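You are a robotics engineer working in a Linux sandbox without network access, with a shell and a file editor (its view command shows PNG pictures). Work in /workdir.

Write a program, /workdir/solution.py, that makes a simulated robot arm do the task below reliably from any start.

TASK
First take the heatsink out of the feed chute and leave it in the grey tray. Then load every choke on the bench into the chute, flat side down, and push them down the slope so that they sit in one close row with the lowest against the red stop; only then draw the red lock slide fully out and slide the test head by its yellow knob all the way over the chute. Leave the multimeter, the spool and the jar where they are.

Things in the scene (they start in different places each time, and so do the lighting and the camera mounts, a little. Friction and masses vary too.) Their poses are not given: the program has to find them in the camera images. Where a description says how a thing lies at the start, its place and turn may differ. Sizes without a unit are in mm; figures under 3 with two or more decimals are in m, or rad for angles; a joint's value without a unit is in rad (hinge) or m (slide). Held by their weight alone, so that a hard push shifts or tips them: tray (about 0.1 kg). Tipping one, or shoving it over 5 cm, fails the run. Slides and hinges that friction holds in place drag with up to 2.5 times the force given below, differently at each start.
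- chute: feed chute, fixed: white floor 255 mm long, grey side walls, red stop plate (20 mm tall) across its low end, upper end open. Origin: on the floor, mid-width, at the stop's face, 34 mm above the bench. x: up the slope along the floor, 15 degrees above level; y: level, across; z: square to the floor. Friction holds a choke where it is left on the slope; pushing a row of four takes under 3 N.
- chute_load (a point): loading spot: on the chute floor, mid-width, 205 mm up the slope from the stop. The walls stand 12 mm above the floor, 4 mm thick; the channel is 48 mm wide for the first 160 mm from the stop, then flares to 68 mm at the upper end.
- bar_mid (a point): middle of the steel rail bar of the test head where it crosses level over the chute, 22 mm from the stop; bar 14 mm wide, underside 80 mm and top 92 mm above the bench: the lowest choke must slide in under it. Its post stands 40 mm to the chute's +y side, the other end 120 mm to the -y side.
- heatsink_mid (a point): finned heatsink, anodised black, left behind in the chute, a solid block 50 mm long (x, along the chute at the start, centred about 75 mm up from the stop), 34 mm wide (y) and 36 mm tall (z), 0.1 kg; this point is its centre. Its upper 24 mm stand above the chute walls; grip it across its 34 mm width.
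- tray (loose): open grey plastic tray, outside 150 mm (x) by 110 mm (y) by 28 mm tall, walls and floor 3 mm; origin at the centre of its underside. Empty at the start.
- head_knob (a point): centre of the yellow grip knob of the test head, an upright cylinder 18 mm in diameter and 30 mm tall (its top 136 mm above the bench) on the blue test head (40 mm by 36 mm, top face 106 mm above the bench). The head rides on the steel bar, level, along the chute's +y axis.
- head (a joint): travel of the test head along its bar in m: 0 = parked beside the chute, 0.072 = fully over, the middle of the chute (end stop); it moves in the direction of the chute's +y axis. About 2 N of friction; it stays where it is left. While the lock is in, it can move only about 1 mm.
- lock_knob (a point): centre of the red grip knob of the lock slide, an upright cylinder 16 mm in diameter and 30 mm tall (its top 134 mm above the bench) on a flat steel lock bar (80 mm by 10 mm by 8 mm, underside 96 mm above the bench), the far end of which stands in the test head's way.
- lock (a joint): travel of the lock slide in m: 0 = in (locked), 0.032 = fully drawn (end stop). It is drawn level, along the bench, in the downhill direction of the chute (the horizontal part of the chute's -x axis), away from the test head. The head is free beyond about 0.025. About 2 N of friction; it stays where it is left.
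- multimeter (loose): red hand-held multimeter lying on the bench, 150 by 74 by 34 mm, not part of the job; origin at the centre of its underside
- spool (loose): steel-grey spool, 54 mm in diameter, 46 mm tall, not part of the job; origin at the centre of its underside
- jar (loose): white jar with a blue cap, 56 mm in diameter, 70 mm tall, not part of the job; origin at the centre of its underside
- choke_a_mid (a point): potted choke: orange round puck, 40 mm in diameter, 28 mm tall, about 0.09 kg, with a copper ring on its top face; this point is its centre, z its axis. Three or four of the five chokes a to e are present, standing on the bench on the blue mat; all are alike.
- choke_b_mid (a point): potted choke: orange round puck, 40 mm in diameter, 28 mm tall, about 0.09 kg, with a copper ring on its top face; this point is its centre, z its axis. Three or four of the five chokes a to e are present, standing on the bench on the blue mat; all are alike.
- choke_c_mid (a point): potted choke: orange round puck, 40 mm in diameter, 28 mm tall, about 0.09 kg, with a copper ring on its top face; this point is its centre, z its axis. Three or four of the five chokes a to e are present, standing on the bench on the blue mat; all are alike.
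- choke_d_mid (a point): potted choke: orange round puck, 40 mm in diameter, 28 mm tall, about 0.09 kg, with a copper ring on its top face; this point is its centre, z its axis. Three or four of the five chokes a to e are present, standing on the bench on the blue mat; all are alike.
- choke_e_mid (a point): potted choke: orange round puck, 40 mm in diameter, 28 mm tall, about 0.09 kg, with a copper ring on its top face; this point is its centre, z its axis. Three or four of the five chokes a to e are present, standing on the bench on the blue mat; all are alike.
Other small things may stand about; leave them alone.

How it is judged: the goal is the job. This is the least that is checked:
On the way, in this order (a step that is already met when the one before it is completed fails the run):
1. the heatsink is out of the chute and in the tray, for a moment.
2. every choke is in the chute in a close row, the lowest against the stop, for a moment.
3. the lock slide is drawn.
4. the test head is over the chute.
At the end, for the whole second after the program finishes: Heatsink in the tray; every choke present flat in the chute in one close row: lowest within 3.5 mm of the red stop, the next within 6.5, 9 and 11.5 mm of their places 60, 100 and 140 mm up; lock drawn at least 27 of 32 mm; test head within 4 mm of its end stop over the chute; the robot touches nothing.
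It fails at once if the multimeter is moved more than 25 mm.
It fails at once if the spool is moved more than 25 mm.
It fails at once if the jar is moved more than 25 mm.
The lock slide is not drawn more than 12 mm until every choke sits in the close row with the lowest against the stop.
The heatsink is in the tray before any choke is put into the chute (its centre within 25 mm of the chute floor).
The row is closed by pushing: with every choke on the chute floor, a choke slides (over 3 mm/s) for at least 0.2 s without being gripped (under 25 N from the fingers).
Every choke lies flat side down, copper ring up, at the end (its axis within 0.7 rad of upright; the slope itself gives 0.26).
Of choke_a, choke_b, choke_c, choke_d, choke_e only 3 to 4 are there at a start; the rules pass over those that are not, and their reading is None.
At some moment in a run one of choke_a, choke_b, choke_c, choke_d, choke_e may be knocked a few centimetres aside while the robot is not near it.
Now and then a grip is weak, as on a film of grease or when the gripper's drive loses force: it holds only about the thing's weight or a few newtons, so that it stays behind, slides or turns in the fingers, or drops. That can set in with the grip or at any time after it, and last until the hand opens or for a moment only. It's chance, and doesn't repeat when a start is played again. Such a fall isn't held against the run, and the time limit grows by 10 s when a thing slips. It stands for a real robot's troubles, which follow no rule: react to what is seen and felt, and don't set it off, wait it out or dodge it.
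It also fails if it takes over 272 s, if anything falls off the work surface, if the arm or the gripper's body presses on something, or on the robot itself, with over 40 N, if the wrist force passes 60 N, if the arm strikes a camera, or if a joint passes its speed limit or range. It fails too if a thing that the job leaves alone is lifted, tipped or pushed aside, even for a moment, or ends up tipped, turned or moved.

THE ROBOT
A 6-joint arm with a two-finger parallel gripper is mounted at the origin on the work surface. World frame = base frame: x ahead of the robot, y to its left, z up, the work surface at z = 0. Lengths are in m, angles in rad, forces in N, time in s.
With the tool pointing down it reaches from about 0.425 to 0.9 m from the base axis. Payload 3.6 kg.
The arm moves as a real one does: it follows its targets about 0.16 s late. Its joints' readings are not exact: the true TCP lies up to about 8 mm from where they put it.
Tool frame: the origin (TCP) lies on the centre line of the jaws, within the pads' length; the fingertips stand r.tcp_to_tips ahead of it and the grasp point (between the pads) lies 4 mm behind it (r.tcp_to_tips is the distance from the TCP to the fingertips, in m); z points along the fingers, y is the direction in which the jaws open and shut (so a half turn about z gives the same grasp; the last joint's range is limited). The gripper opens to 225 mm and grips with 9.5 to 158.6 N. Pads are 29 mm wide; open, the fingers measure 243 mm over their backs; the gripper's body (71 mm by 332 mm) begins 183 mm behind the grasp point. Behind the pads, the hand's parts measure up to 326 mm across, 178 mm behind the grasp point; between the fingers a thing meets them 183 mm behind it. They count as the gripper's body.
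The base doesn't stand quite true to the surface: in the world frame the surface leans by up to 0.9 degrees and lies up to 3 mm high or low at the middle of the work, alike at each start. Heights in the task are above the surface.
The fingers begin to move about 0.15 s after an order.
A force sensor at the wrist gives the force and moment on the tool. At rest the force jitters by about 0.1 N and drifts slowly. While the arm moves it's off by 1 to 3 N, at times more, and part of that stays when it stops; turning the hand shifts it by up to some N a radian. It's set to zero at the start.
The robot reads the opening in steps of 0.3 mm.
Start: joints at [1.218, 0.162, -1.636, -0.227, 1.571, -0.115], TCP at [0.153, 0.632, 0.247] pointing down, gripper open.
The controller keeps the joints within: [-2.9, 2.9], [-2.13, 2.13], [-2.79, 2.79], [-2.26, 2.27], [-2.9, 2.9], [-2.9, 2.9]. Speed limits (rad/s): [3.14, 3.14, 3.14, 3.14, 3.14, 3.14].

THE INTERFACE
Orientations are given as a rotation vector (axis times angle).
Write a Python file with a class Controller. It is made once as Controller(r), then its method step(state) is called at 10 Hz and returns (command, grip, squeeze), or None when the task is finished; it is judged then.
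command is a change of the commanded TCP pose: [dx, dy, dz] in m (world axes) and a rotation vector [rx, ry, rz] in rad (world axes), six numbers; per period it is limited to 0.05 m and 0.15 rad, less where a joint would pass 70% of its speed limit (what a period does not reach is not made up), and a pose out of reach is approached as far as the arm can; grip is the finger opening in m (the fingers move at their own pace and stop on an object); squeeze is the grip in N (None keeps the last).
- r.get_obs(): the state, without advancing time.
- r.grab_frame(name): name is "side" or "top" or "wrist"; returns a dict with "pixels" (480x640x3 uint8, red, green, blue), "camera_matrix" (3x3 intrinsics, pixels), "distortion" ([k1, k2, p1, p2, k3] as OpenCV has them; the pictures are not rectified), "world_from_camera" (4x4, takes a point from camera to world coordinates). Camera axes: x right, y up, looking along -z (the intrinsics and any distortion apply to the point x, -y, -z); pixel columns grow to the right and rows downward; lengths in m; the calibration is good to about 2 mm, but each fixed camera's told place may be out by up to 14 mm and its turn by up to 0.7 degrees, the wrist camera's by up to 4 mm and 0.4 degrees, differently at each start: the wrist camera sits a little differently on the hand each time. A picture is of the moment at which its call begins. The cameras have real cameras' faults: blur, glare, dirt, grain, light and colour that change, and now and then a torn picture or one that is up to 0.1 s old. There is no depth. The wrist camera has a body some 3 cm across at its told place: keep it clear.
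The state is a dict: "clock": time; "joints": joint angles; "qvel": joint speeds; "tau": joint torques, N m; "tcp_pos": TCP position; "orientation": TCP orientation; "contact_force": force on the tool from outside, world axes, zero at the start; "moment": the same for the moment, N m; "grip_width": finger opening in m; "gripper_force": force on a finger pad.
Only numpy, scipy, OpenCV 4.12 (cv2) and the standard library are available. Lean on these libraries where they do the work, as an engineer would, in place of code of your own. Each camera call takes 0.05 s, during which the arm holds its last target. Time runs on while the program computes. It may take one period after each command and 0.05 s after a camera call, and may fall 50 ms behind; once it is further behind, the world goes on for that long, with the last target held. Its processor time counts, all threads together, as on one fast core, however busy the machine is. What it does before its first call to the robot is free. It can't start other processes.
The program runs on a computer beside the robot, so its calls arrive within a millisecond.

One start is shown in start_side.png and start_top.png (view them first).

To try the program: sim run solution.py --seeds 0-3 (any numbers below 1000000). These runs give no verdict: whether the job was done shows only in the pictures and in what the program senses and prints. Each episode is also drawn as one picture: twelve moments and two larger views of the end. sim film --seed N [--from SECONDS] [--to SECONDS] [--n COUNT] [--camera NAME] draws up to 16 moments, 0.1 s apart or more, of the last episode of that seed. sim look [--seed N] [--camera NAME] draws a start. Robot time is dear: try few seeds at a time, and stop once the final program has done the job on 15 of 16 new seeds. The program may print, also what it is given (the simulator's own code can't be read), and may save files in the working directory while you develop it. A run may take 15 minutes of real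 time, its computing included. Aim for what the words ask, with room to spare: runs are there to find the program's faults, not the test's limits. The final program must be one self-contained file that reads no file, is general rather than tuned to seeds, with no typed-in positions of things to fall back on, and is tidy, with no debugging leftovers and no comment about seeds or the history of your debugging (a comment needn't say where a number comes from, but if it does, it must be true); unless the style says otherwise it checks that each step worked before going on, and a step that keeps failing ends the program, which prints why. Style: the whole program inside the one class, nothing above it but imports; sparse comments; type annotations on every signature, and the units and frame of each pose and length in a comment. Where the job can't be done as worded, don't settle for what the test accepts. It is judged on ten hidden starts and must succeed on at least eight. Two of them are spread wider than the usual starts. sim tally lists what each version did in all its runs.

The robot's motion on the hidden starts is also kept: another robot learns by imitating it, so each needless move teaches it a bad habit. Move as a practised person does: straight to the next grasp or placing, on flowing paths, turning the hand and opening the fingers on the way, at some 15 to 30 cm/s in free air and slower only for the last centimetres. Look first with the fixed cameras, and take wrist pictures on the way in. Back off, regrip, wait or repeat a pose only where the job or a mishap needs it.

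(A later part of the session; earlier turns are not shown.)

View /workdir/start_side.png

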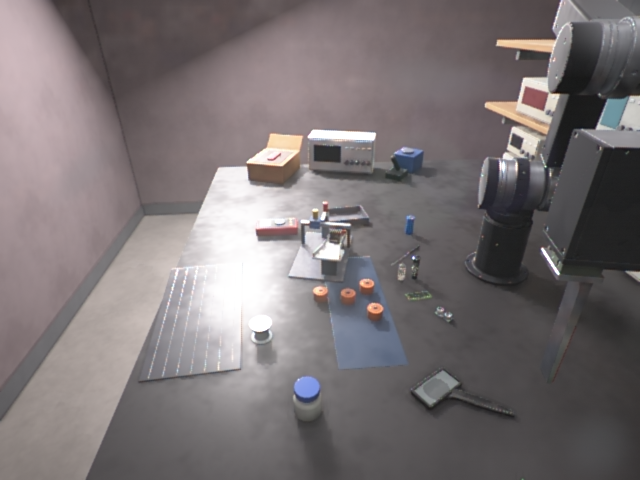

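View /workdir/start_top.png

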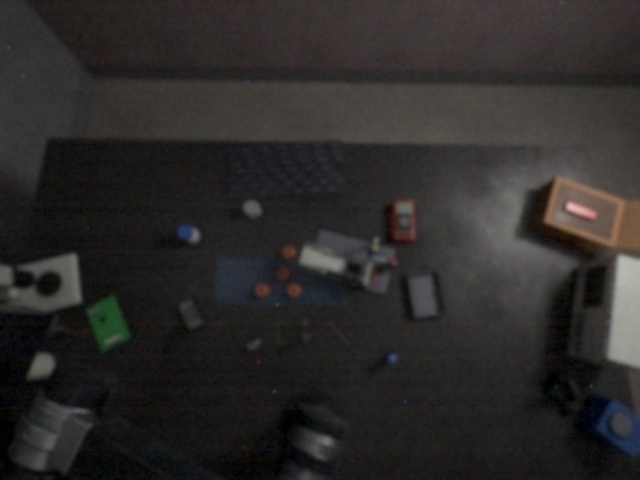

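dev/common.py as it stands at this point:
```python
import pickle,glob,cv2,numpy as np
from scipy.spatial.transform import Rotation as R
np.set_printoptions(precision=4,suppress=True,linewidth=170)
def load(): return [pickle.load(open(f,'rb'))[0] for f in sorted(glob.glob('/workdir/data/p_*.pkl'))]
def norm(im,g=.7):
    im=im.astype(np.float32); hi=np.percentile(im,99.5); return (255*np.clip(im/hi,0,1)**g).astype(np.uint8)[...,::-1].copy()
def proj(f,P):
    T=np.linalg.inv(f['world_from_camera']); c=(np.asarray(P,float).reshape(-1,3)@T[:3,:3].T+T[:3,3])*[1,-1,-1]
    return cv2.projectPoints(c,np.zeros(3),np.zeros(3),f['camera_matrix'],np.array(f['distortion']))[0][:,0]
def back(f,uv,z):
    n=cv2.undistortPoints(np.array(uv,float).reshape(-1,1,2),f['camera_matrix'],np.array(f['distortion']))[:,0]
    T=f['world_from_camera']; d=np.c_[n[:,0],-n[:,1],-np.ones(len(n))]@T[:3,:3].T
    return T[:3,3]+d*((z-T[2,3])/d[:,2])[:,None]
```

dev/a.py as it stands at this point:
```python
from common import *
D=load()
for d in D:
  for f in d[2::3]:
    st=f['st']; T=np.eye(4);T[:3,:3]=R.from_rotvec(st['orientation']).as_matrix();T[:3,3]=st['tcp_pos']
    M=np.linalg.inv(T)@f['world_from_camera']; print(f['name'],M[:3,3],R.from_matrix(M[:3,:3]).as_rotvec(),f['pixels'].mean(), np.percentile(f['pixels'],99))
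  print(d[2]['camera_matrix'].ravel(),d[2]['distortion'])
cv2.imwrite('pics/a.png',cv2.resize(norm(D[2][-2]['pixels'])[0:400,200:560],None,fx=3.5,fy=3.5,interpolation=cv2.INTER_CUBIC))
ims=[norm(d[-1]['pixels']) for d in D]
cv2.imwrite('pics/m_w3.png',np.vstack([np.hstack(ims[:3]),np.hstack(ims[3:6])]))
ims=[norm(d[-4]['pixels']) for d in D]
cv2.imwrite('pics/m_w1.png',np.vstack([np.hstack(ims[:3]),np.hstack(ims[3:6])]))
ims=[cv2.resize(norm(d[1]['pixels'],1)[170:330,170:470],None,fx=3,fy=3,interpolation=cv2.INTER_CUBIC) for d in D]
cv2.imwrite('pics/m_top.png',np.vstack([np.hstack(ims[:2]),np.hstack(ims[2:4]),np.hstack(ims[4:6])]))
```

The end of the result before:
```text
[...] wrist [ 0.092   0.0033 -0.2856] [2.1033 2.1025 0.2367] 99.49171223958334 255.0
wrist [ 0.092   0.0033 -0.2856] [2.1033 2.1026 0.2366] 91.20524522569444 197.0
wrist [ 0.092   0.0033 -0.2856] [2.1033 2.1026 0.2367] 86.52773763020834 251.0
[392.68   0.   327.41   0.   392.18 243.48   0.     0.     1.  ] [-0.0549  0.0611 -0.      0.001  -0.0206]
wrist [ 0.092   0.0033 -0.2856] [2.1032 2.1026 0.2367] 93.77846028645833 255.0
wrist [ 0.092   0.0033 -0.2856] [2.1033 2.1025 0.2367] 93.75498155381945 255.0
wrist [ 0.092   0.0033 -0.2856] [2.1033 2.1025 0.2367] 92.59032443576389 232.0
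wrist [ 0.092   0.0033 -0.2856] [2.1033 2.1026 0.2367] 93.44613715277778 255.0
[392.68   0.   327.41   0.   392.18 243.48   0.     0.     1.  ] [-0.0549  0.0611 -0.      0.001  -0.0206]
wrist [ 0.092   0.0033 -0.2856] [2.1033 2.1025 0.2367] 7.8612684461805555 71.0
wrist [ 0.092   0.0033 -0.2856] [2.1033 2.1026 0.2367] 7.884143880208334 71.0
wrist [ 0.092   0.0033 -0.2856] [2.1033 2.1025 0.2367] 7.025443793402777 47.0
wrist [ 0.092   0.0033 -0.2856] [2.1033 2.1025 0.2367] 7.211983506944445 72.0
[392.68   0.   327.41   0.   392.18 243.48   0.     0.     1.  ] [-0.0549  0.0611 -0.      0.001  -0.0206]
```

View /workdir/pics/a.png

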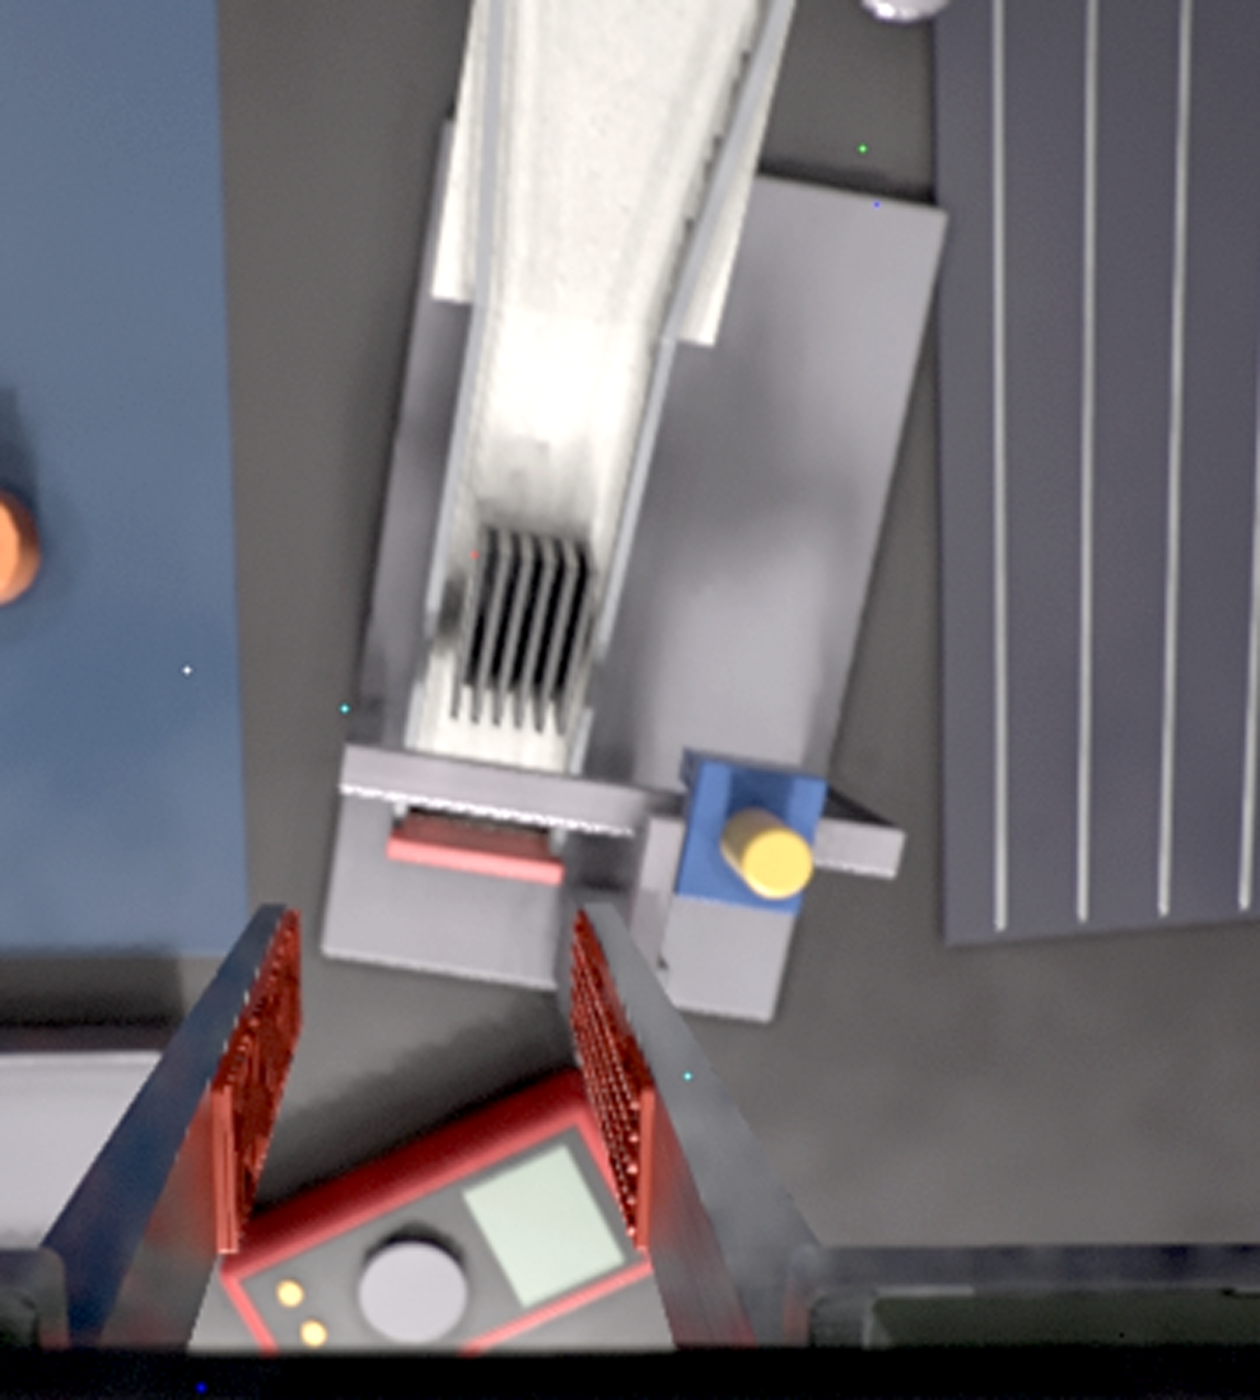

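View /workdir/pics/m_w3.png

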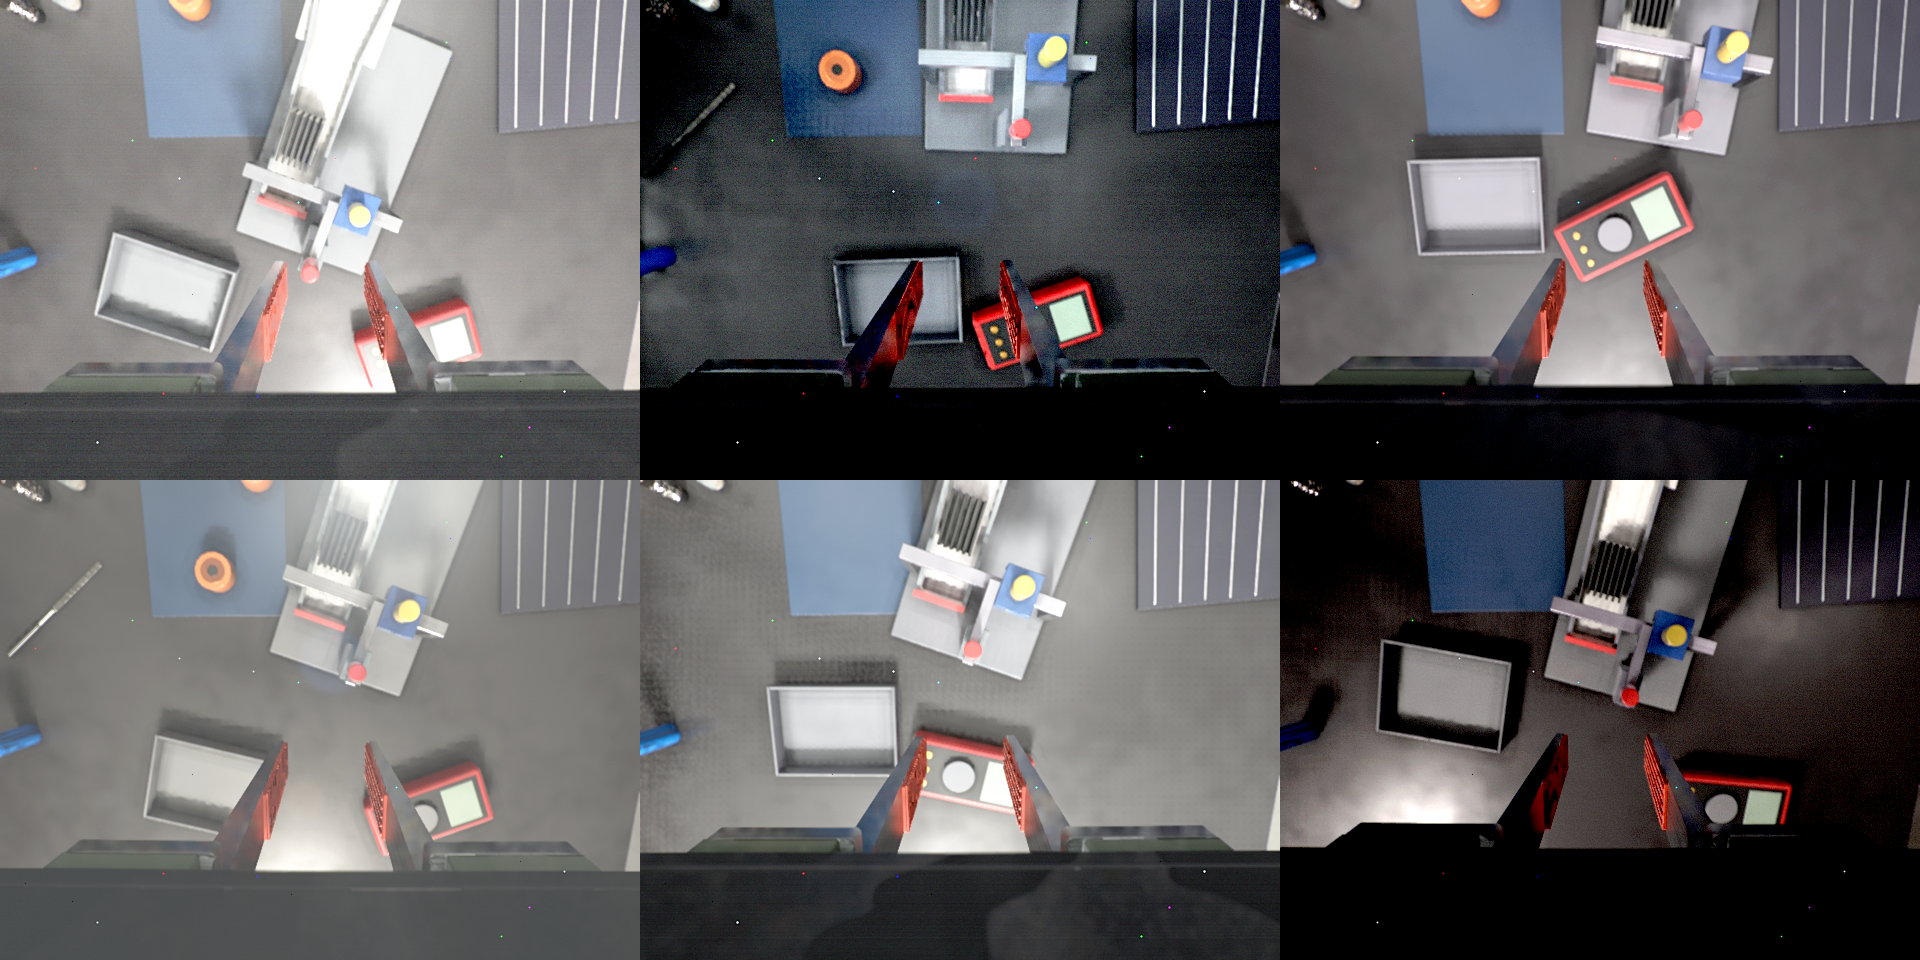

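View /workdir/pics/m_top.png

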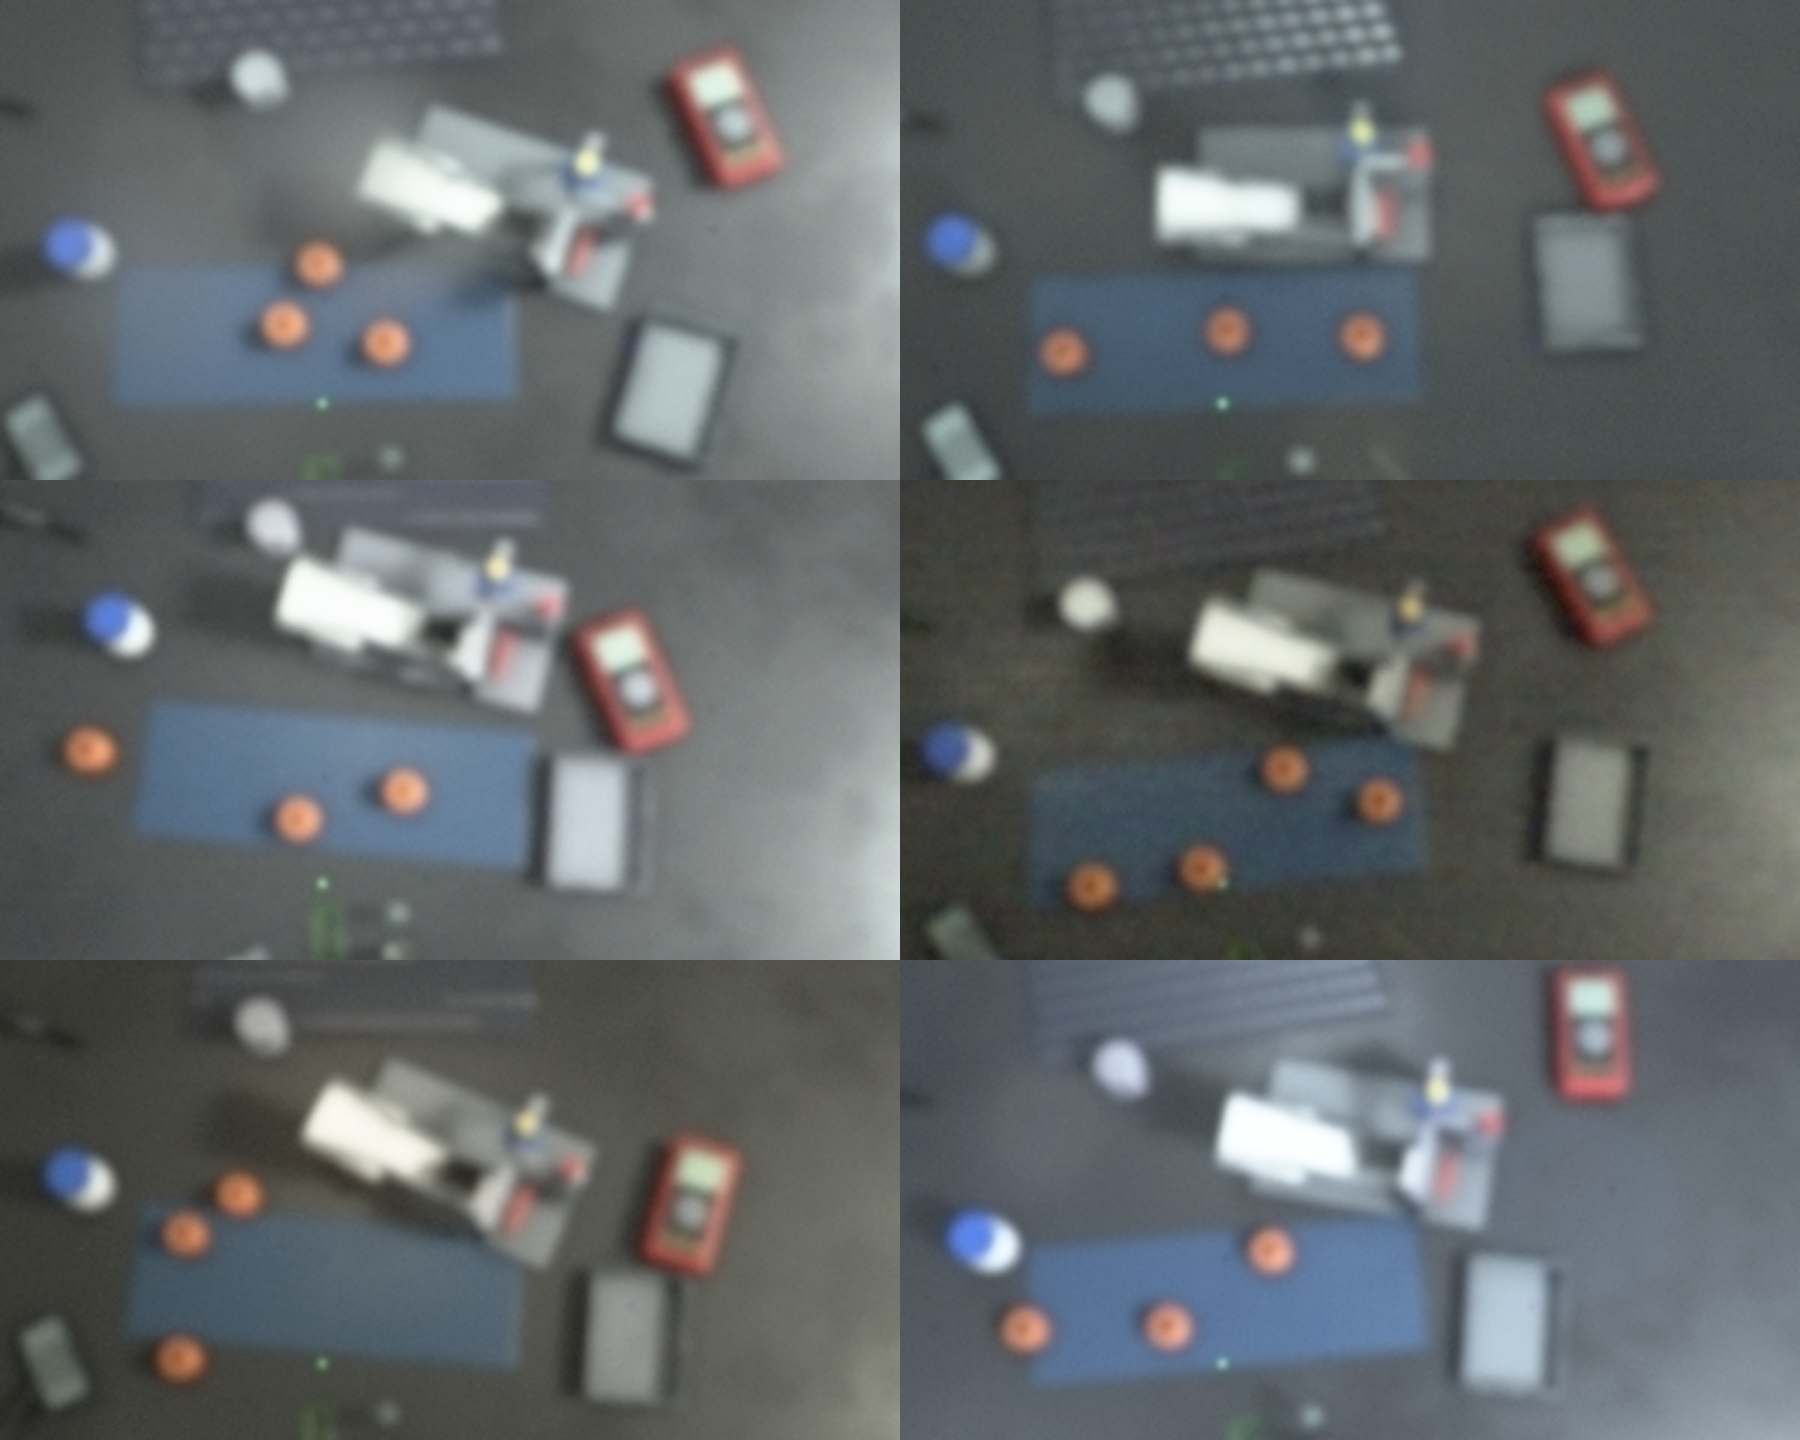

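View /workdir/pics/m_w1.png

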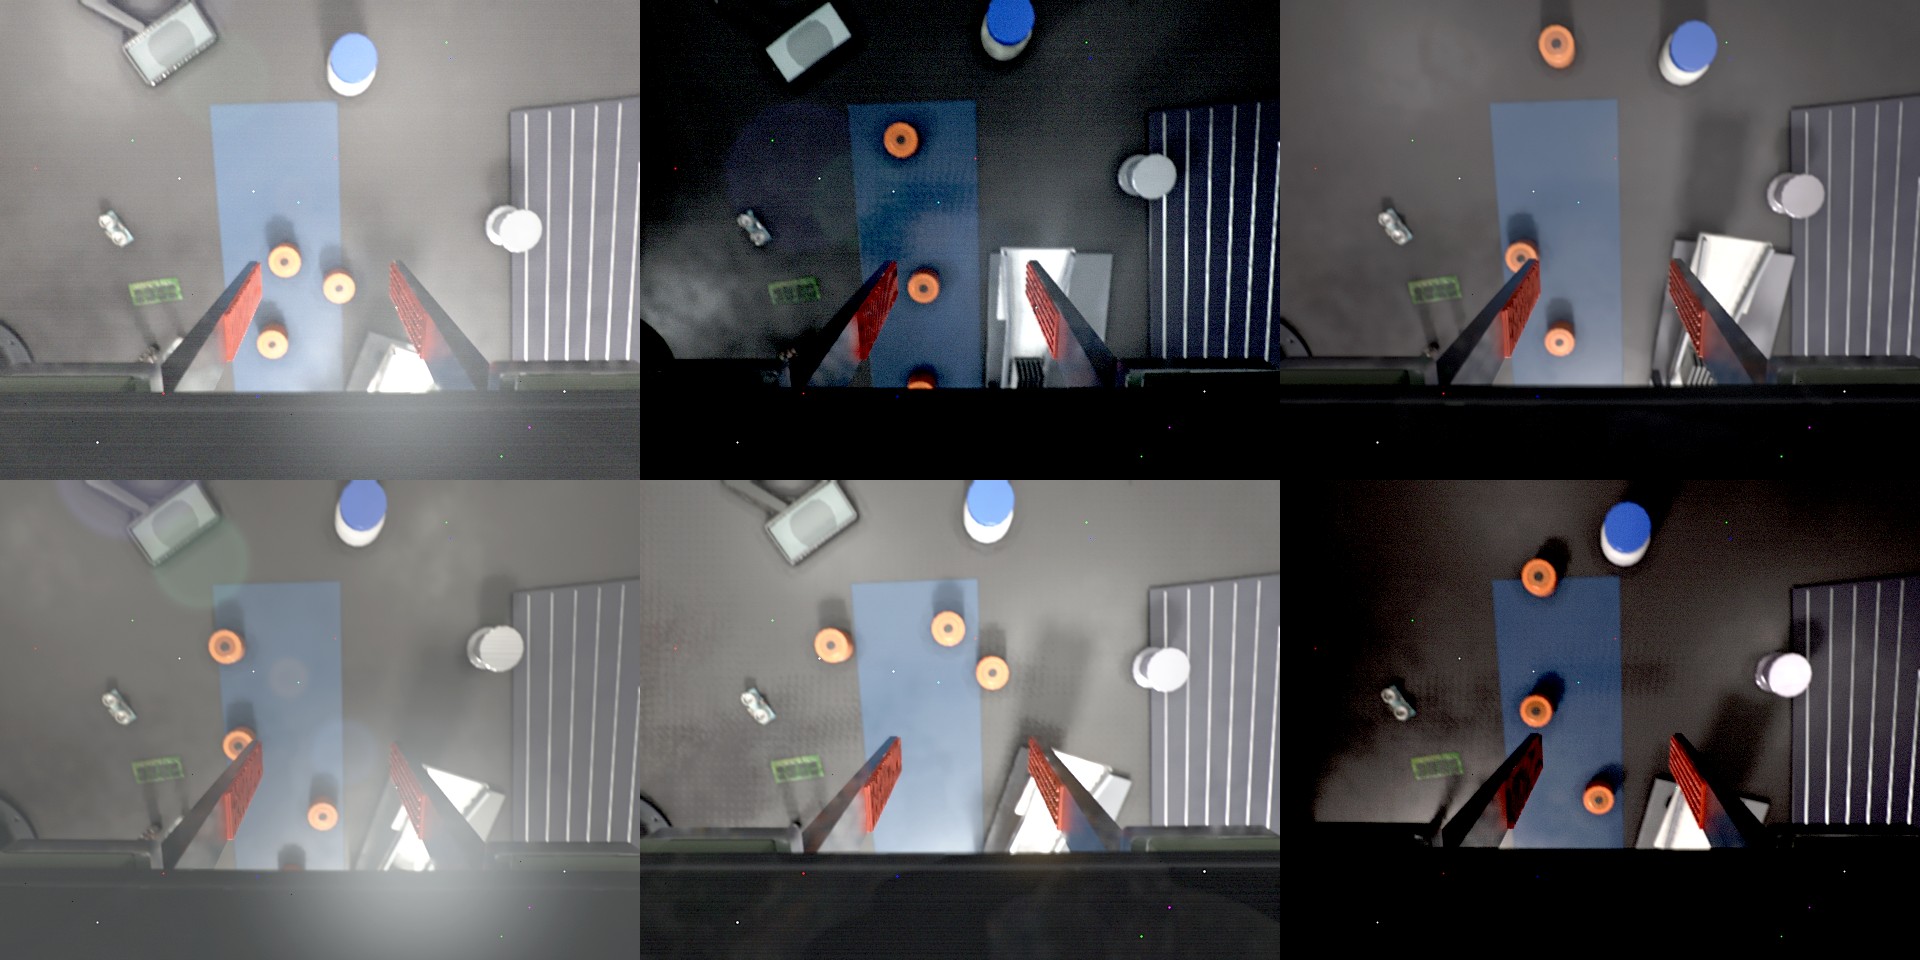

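```bash
cd /workdir; cat > dev/a.py <<'E'
from common import *
D=load()
# rectify the pad planes
rows=[]
for side in (1,-1):
  ims=[]
  for d in D:
    f=d[2]; st=f['st']; Rt=R.from_rotvec(st['orientation']).as_matrix()
    x,z=np.meshgrid(np.arange(-.03,.03,.0002),np.arange(-.08,.02,.0002))
    P=np.stack([x,x*0+side*st['grip_width']/2,z],-1).reshape(-1,3)@Rt.T+st['tcp_pos']
    uv=proj(f,P).reshape(*x.shape,2).astype(np.float32)
    im=cv2.remap(norm(f['pixels']),uv,None,cv2.INTER_CUBIC)
    for xx in (-.0145,0,.0145): cv2.line(im,(int((xx+.03)/.0002),0),(int((xx+.03)/.0002),500),(0,255,0))
    for zz in (.008,-.02,-.04,-.06): cv2.line(im,(0,int((zz+.08)/.0002)),(300,int((zz+.08)/.0002)),(0,255,0))
    ims.append(im)
  rows.append(np.hstack(ims))
cv2.imwrite('pics/a.png',np.vstack(rows))
ims=[cv2.resize(norm(d[-2]['pixels'])[245:395,220:420],None,fx=3,fy=3,interpolation=cv2.INTER_CUBIC) for d in D]
ims2=[norm(d[2]['pixels'])[30:,20:620] for d in D]
cv2.imwrite('pics/b.png',np.vstack([np.hstack(ims[:3]),np.hstack(ims[3:6]),np.hstack(ims2[:3]),np.hstack(ims2[3:6])]))
cv2.imwrite('pics/c.png',np.hstack([cv2.resize(norm(D[4][-2]['pixels'])[0:380,220:460],None,fx=4,fy=4,interpolation=cv2.INTER_CUBIC),cv2.resize(norm(D[4][-1]['pixels'])[0:380,220:460],None,fx=4,fy=4,interpolation=cv2.INTER_CUBIC)]))
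E
python3 dev/a.py
```

View /workdir/pics/a.png

View /workdir/pics/b.png

View /workdir/pics/c.png

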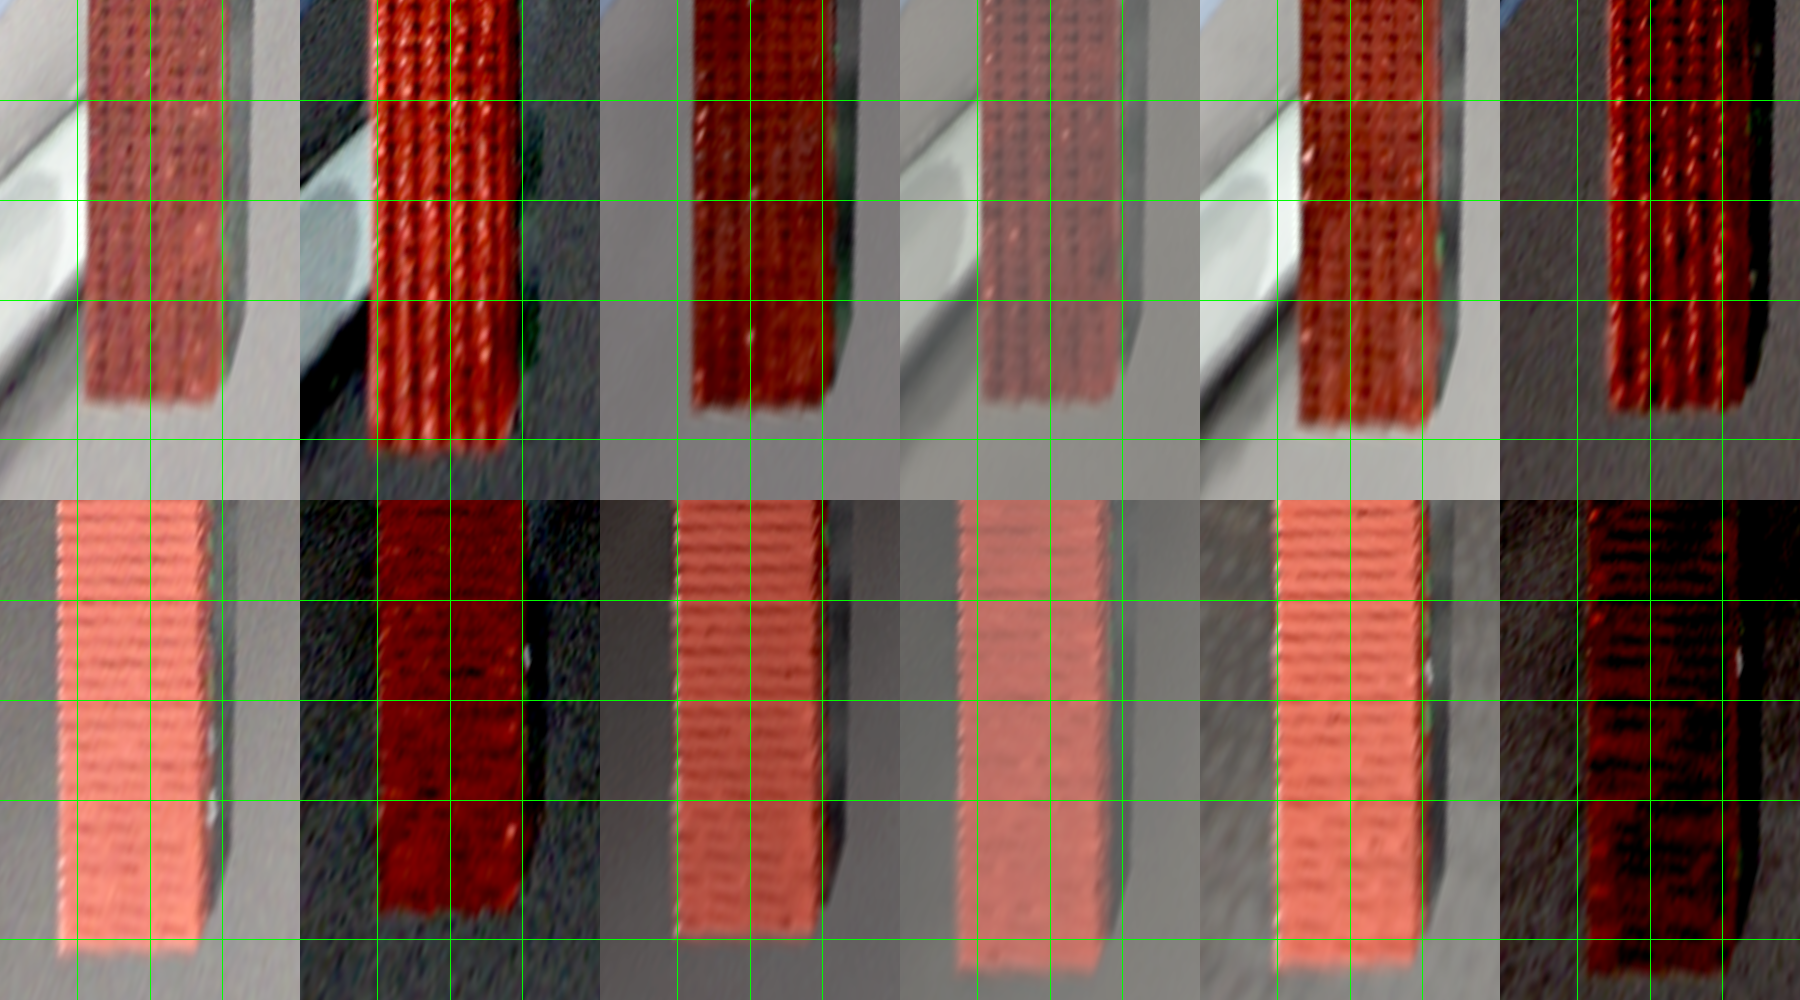

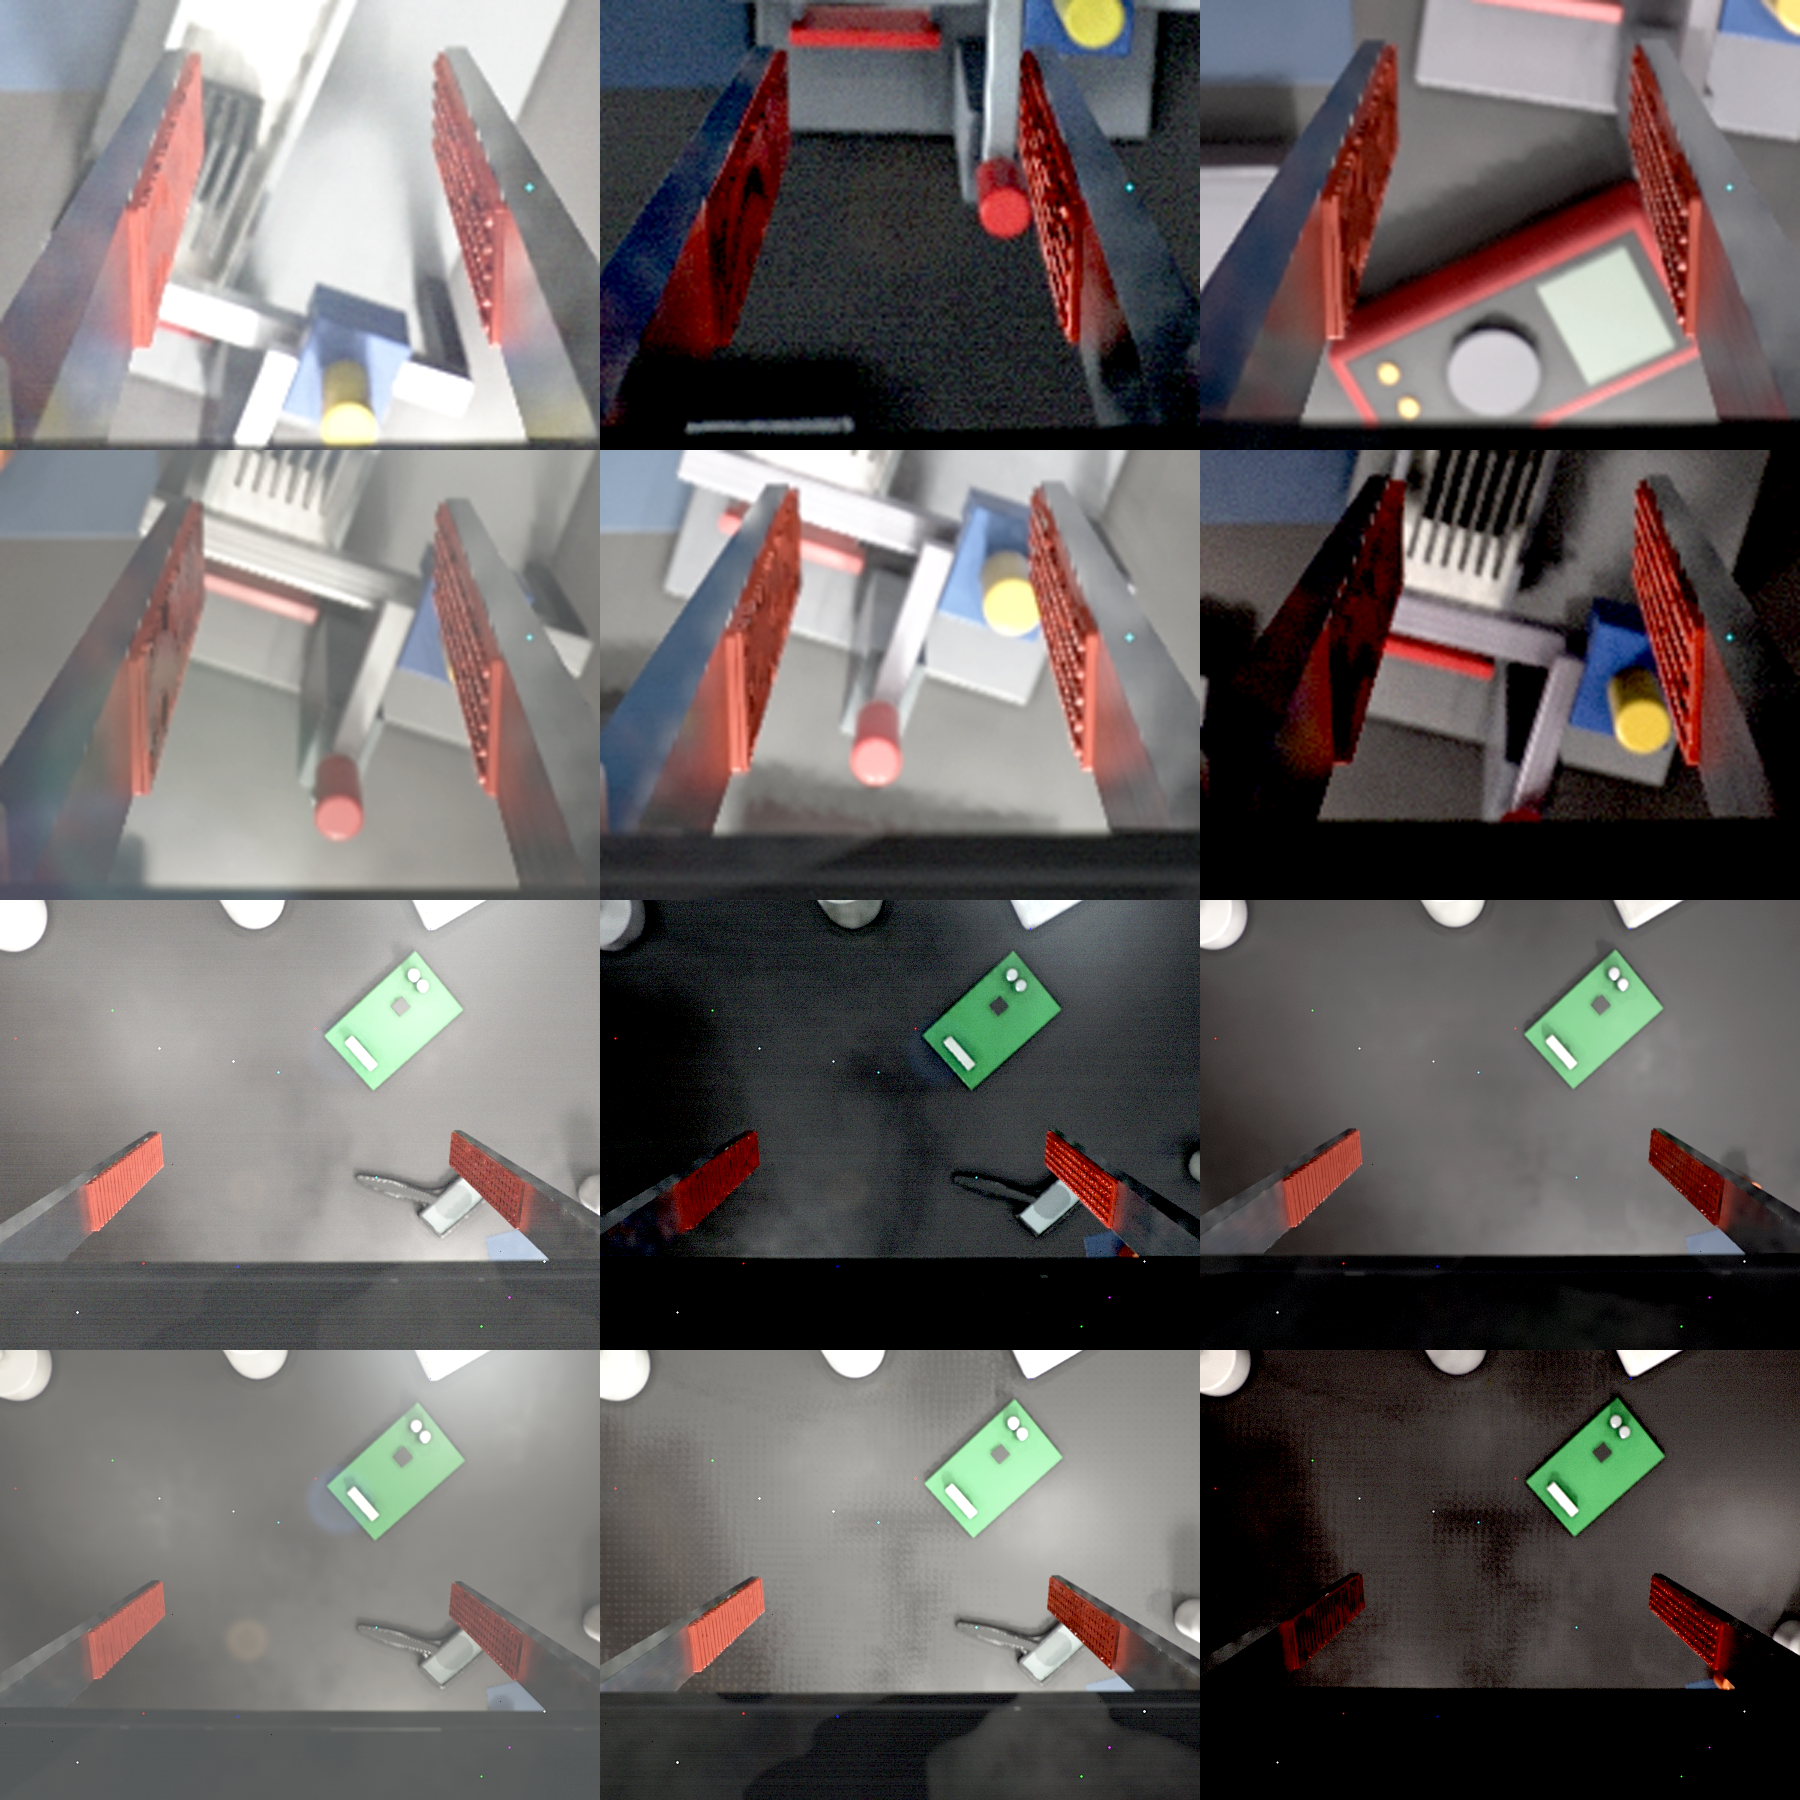

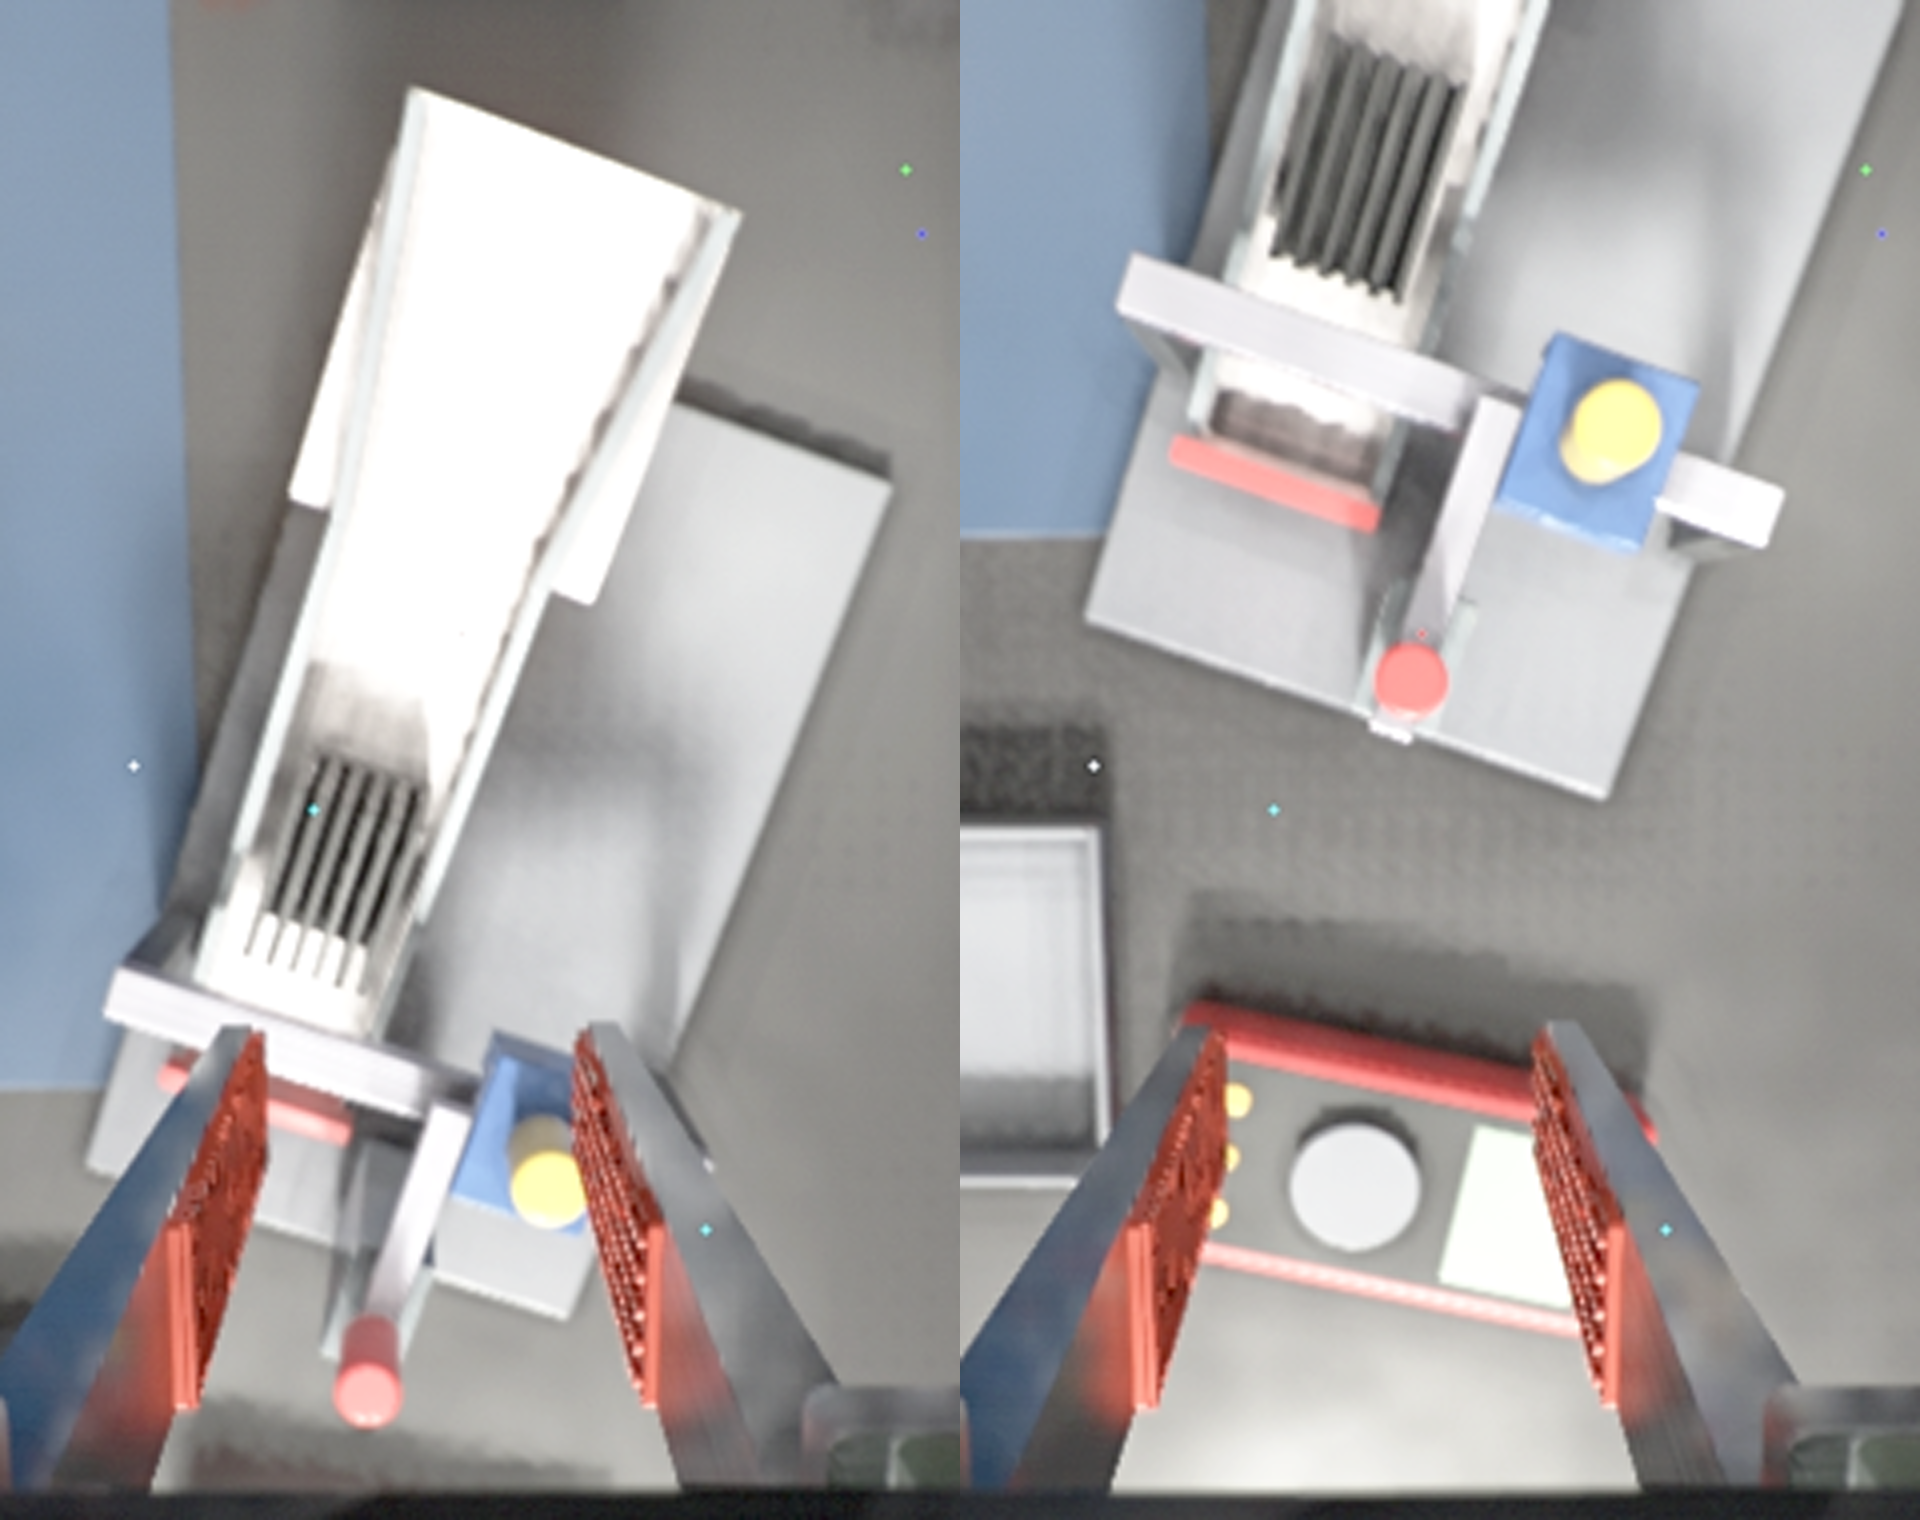

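```bash
cd /workdir; cat > dev/a.py <<'E'
from common import *
D=load(); d=D[4]; A,B=d[-2],d[-1]
def pa(x,y): return (x/4+220-.375,y/4-.375)
def pb(x,y): return ((x-960)/4+220-.375,y/4-.375)
def tri(a,b):
    M=np.zeros((3,3));v=np.zeros(3)
    for f,u in((A,pa(*a)),(B,pb(*b))):
        o=f['world_from_camera'][:3,3]; r=back(f,u,0)[0]-o; r/=np.linalg.norm(r); Q=np.eye(3)-np.outer(r,r); M+=Q; v+=Q@o
    return np.linalg.solve(M,v)
P={'yk':tri((549,1189),(1618,421)),'rk':tri((368,1393),(1411,678)),'bar+u':tri((121,966),(1134,255)),'bar+d':tri((104,1014),(1116,312)),
'base+d':tri((87,1165),(1087,615)),'base-d':tri((568,1318),(1607,797)),'stop-d':tri((347,1143),(1374,531)),'head+d':tri((452,1195),(1497,505))}
for k,v in P.items(): print(k,v)
z0=P['yk'][2]-.136
Q={'top+':back(A,pa(412,89),z0+.1116)[0],'top-':back(A,pa(741,213),z0+.1116)[0],'fl+':back(A,pa(290,494),z0+.0754)[0],'fl-':back(A,pa(591,603),z0+.0754)[0],'base-u':back(A,pa(892,487),P['base-d'][2])[0]}
for k,(u,z) in {'bar-u':((1783,492),.092),'bar-d':((1763,547),.092),'head+u':((1558,335),.106),'head-u':((1698,382),.106),'head-d':((1641,546),.106),'stop+d':((1170,464),.053),'stop+u':((1178,436),.053),'lock+':((1479,396),.104),'lock-':((1522,408),.104)}.items(): Q[k]=back(B,pb(*u),z0+z)[0]
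P.update(Q)
x=Q['base-u']-P['base-d']; x[2]=0; x/=np.linalg.norm(x); y=np.cross([0,0,1],x); Rm=np.c_[x,y,[0,0,1]]
o=P['yk']-Rm@[.022,-.072,.136]; print(o,np.degrees(np.arctan2(x[1],x[0])))
for k,v in P.items(): print(k,((v-o)@Rm*1000).round(1))
E
python3 dev/a.py
```

```text
yk [ 0.6309 -0.0868  0.132 ]
rk [ 0.5881 -0.1402  0.1294]
bar+u [ 0.5238 -0.044   0.0852]
bar+d [ 0.5191 -0.0567  0.0855]
base+d [ 0.4945 -0.1262  0.0061]
base-d [ 0.6485 -0.18    0.0027]
stop-d [ 0.5792 -0.1047  0.0468]
head+d [ 0.6085 -0.1015  0.097 ]
[ 0.5557 -0.0844 -0.004 ] 71.2070397557842
yk [ 22. -72. 136.]
rk [-42.4 -48.6 133.4]
bar+u [27.9 43.2 89.2]
bar+d [14.5 43.6 89.4]
base+d [-59.2  44.5  10. ]
base-d [ -60.6 -118.7    6.6]
stop-d [-11.6 -28.8  50.8]
head+d [  0.9 -55.5 100.9]
top+ [240.4  36.1 111.6]
top- [240.  -40.1 111.6]
fl+ [153.1  38.9  75.4]
fl- [152.3 -40.9  75.4]
base-u [ 214.8 -118.7    6.6]
bar-u [  26.6 -119.2   92. ]
bar-d [  13.2 -119.4   92. ]
head+u [ 39.8 -55.7 106. ]
head-u [ 40.6 -89.2 106. ]
head-d [  2.5 -89.7 106. ]
stop+d [-12.7  27.2  53. ]
stop+u [-5.3 27.3 53. ]
lock+ [ 21.9 -43.2 104. ]
lock- [ 22.6 -53.4 104. ]
```

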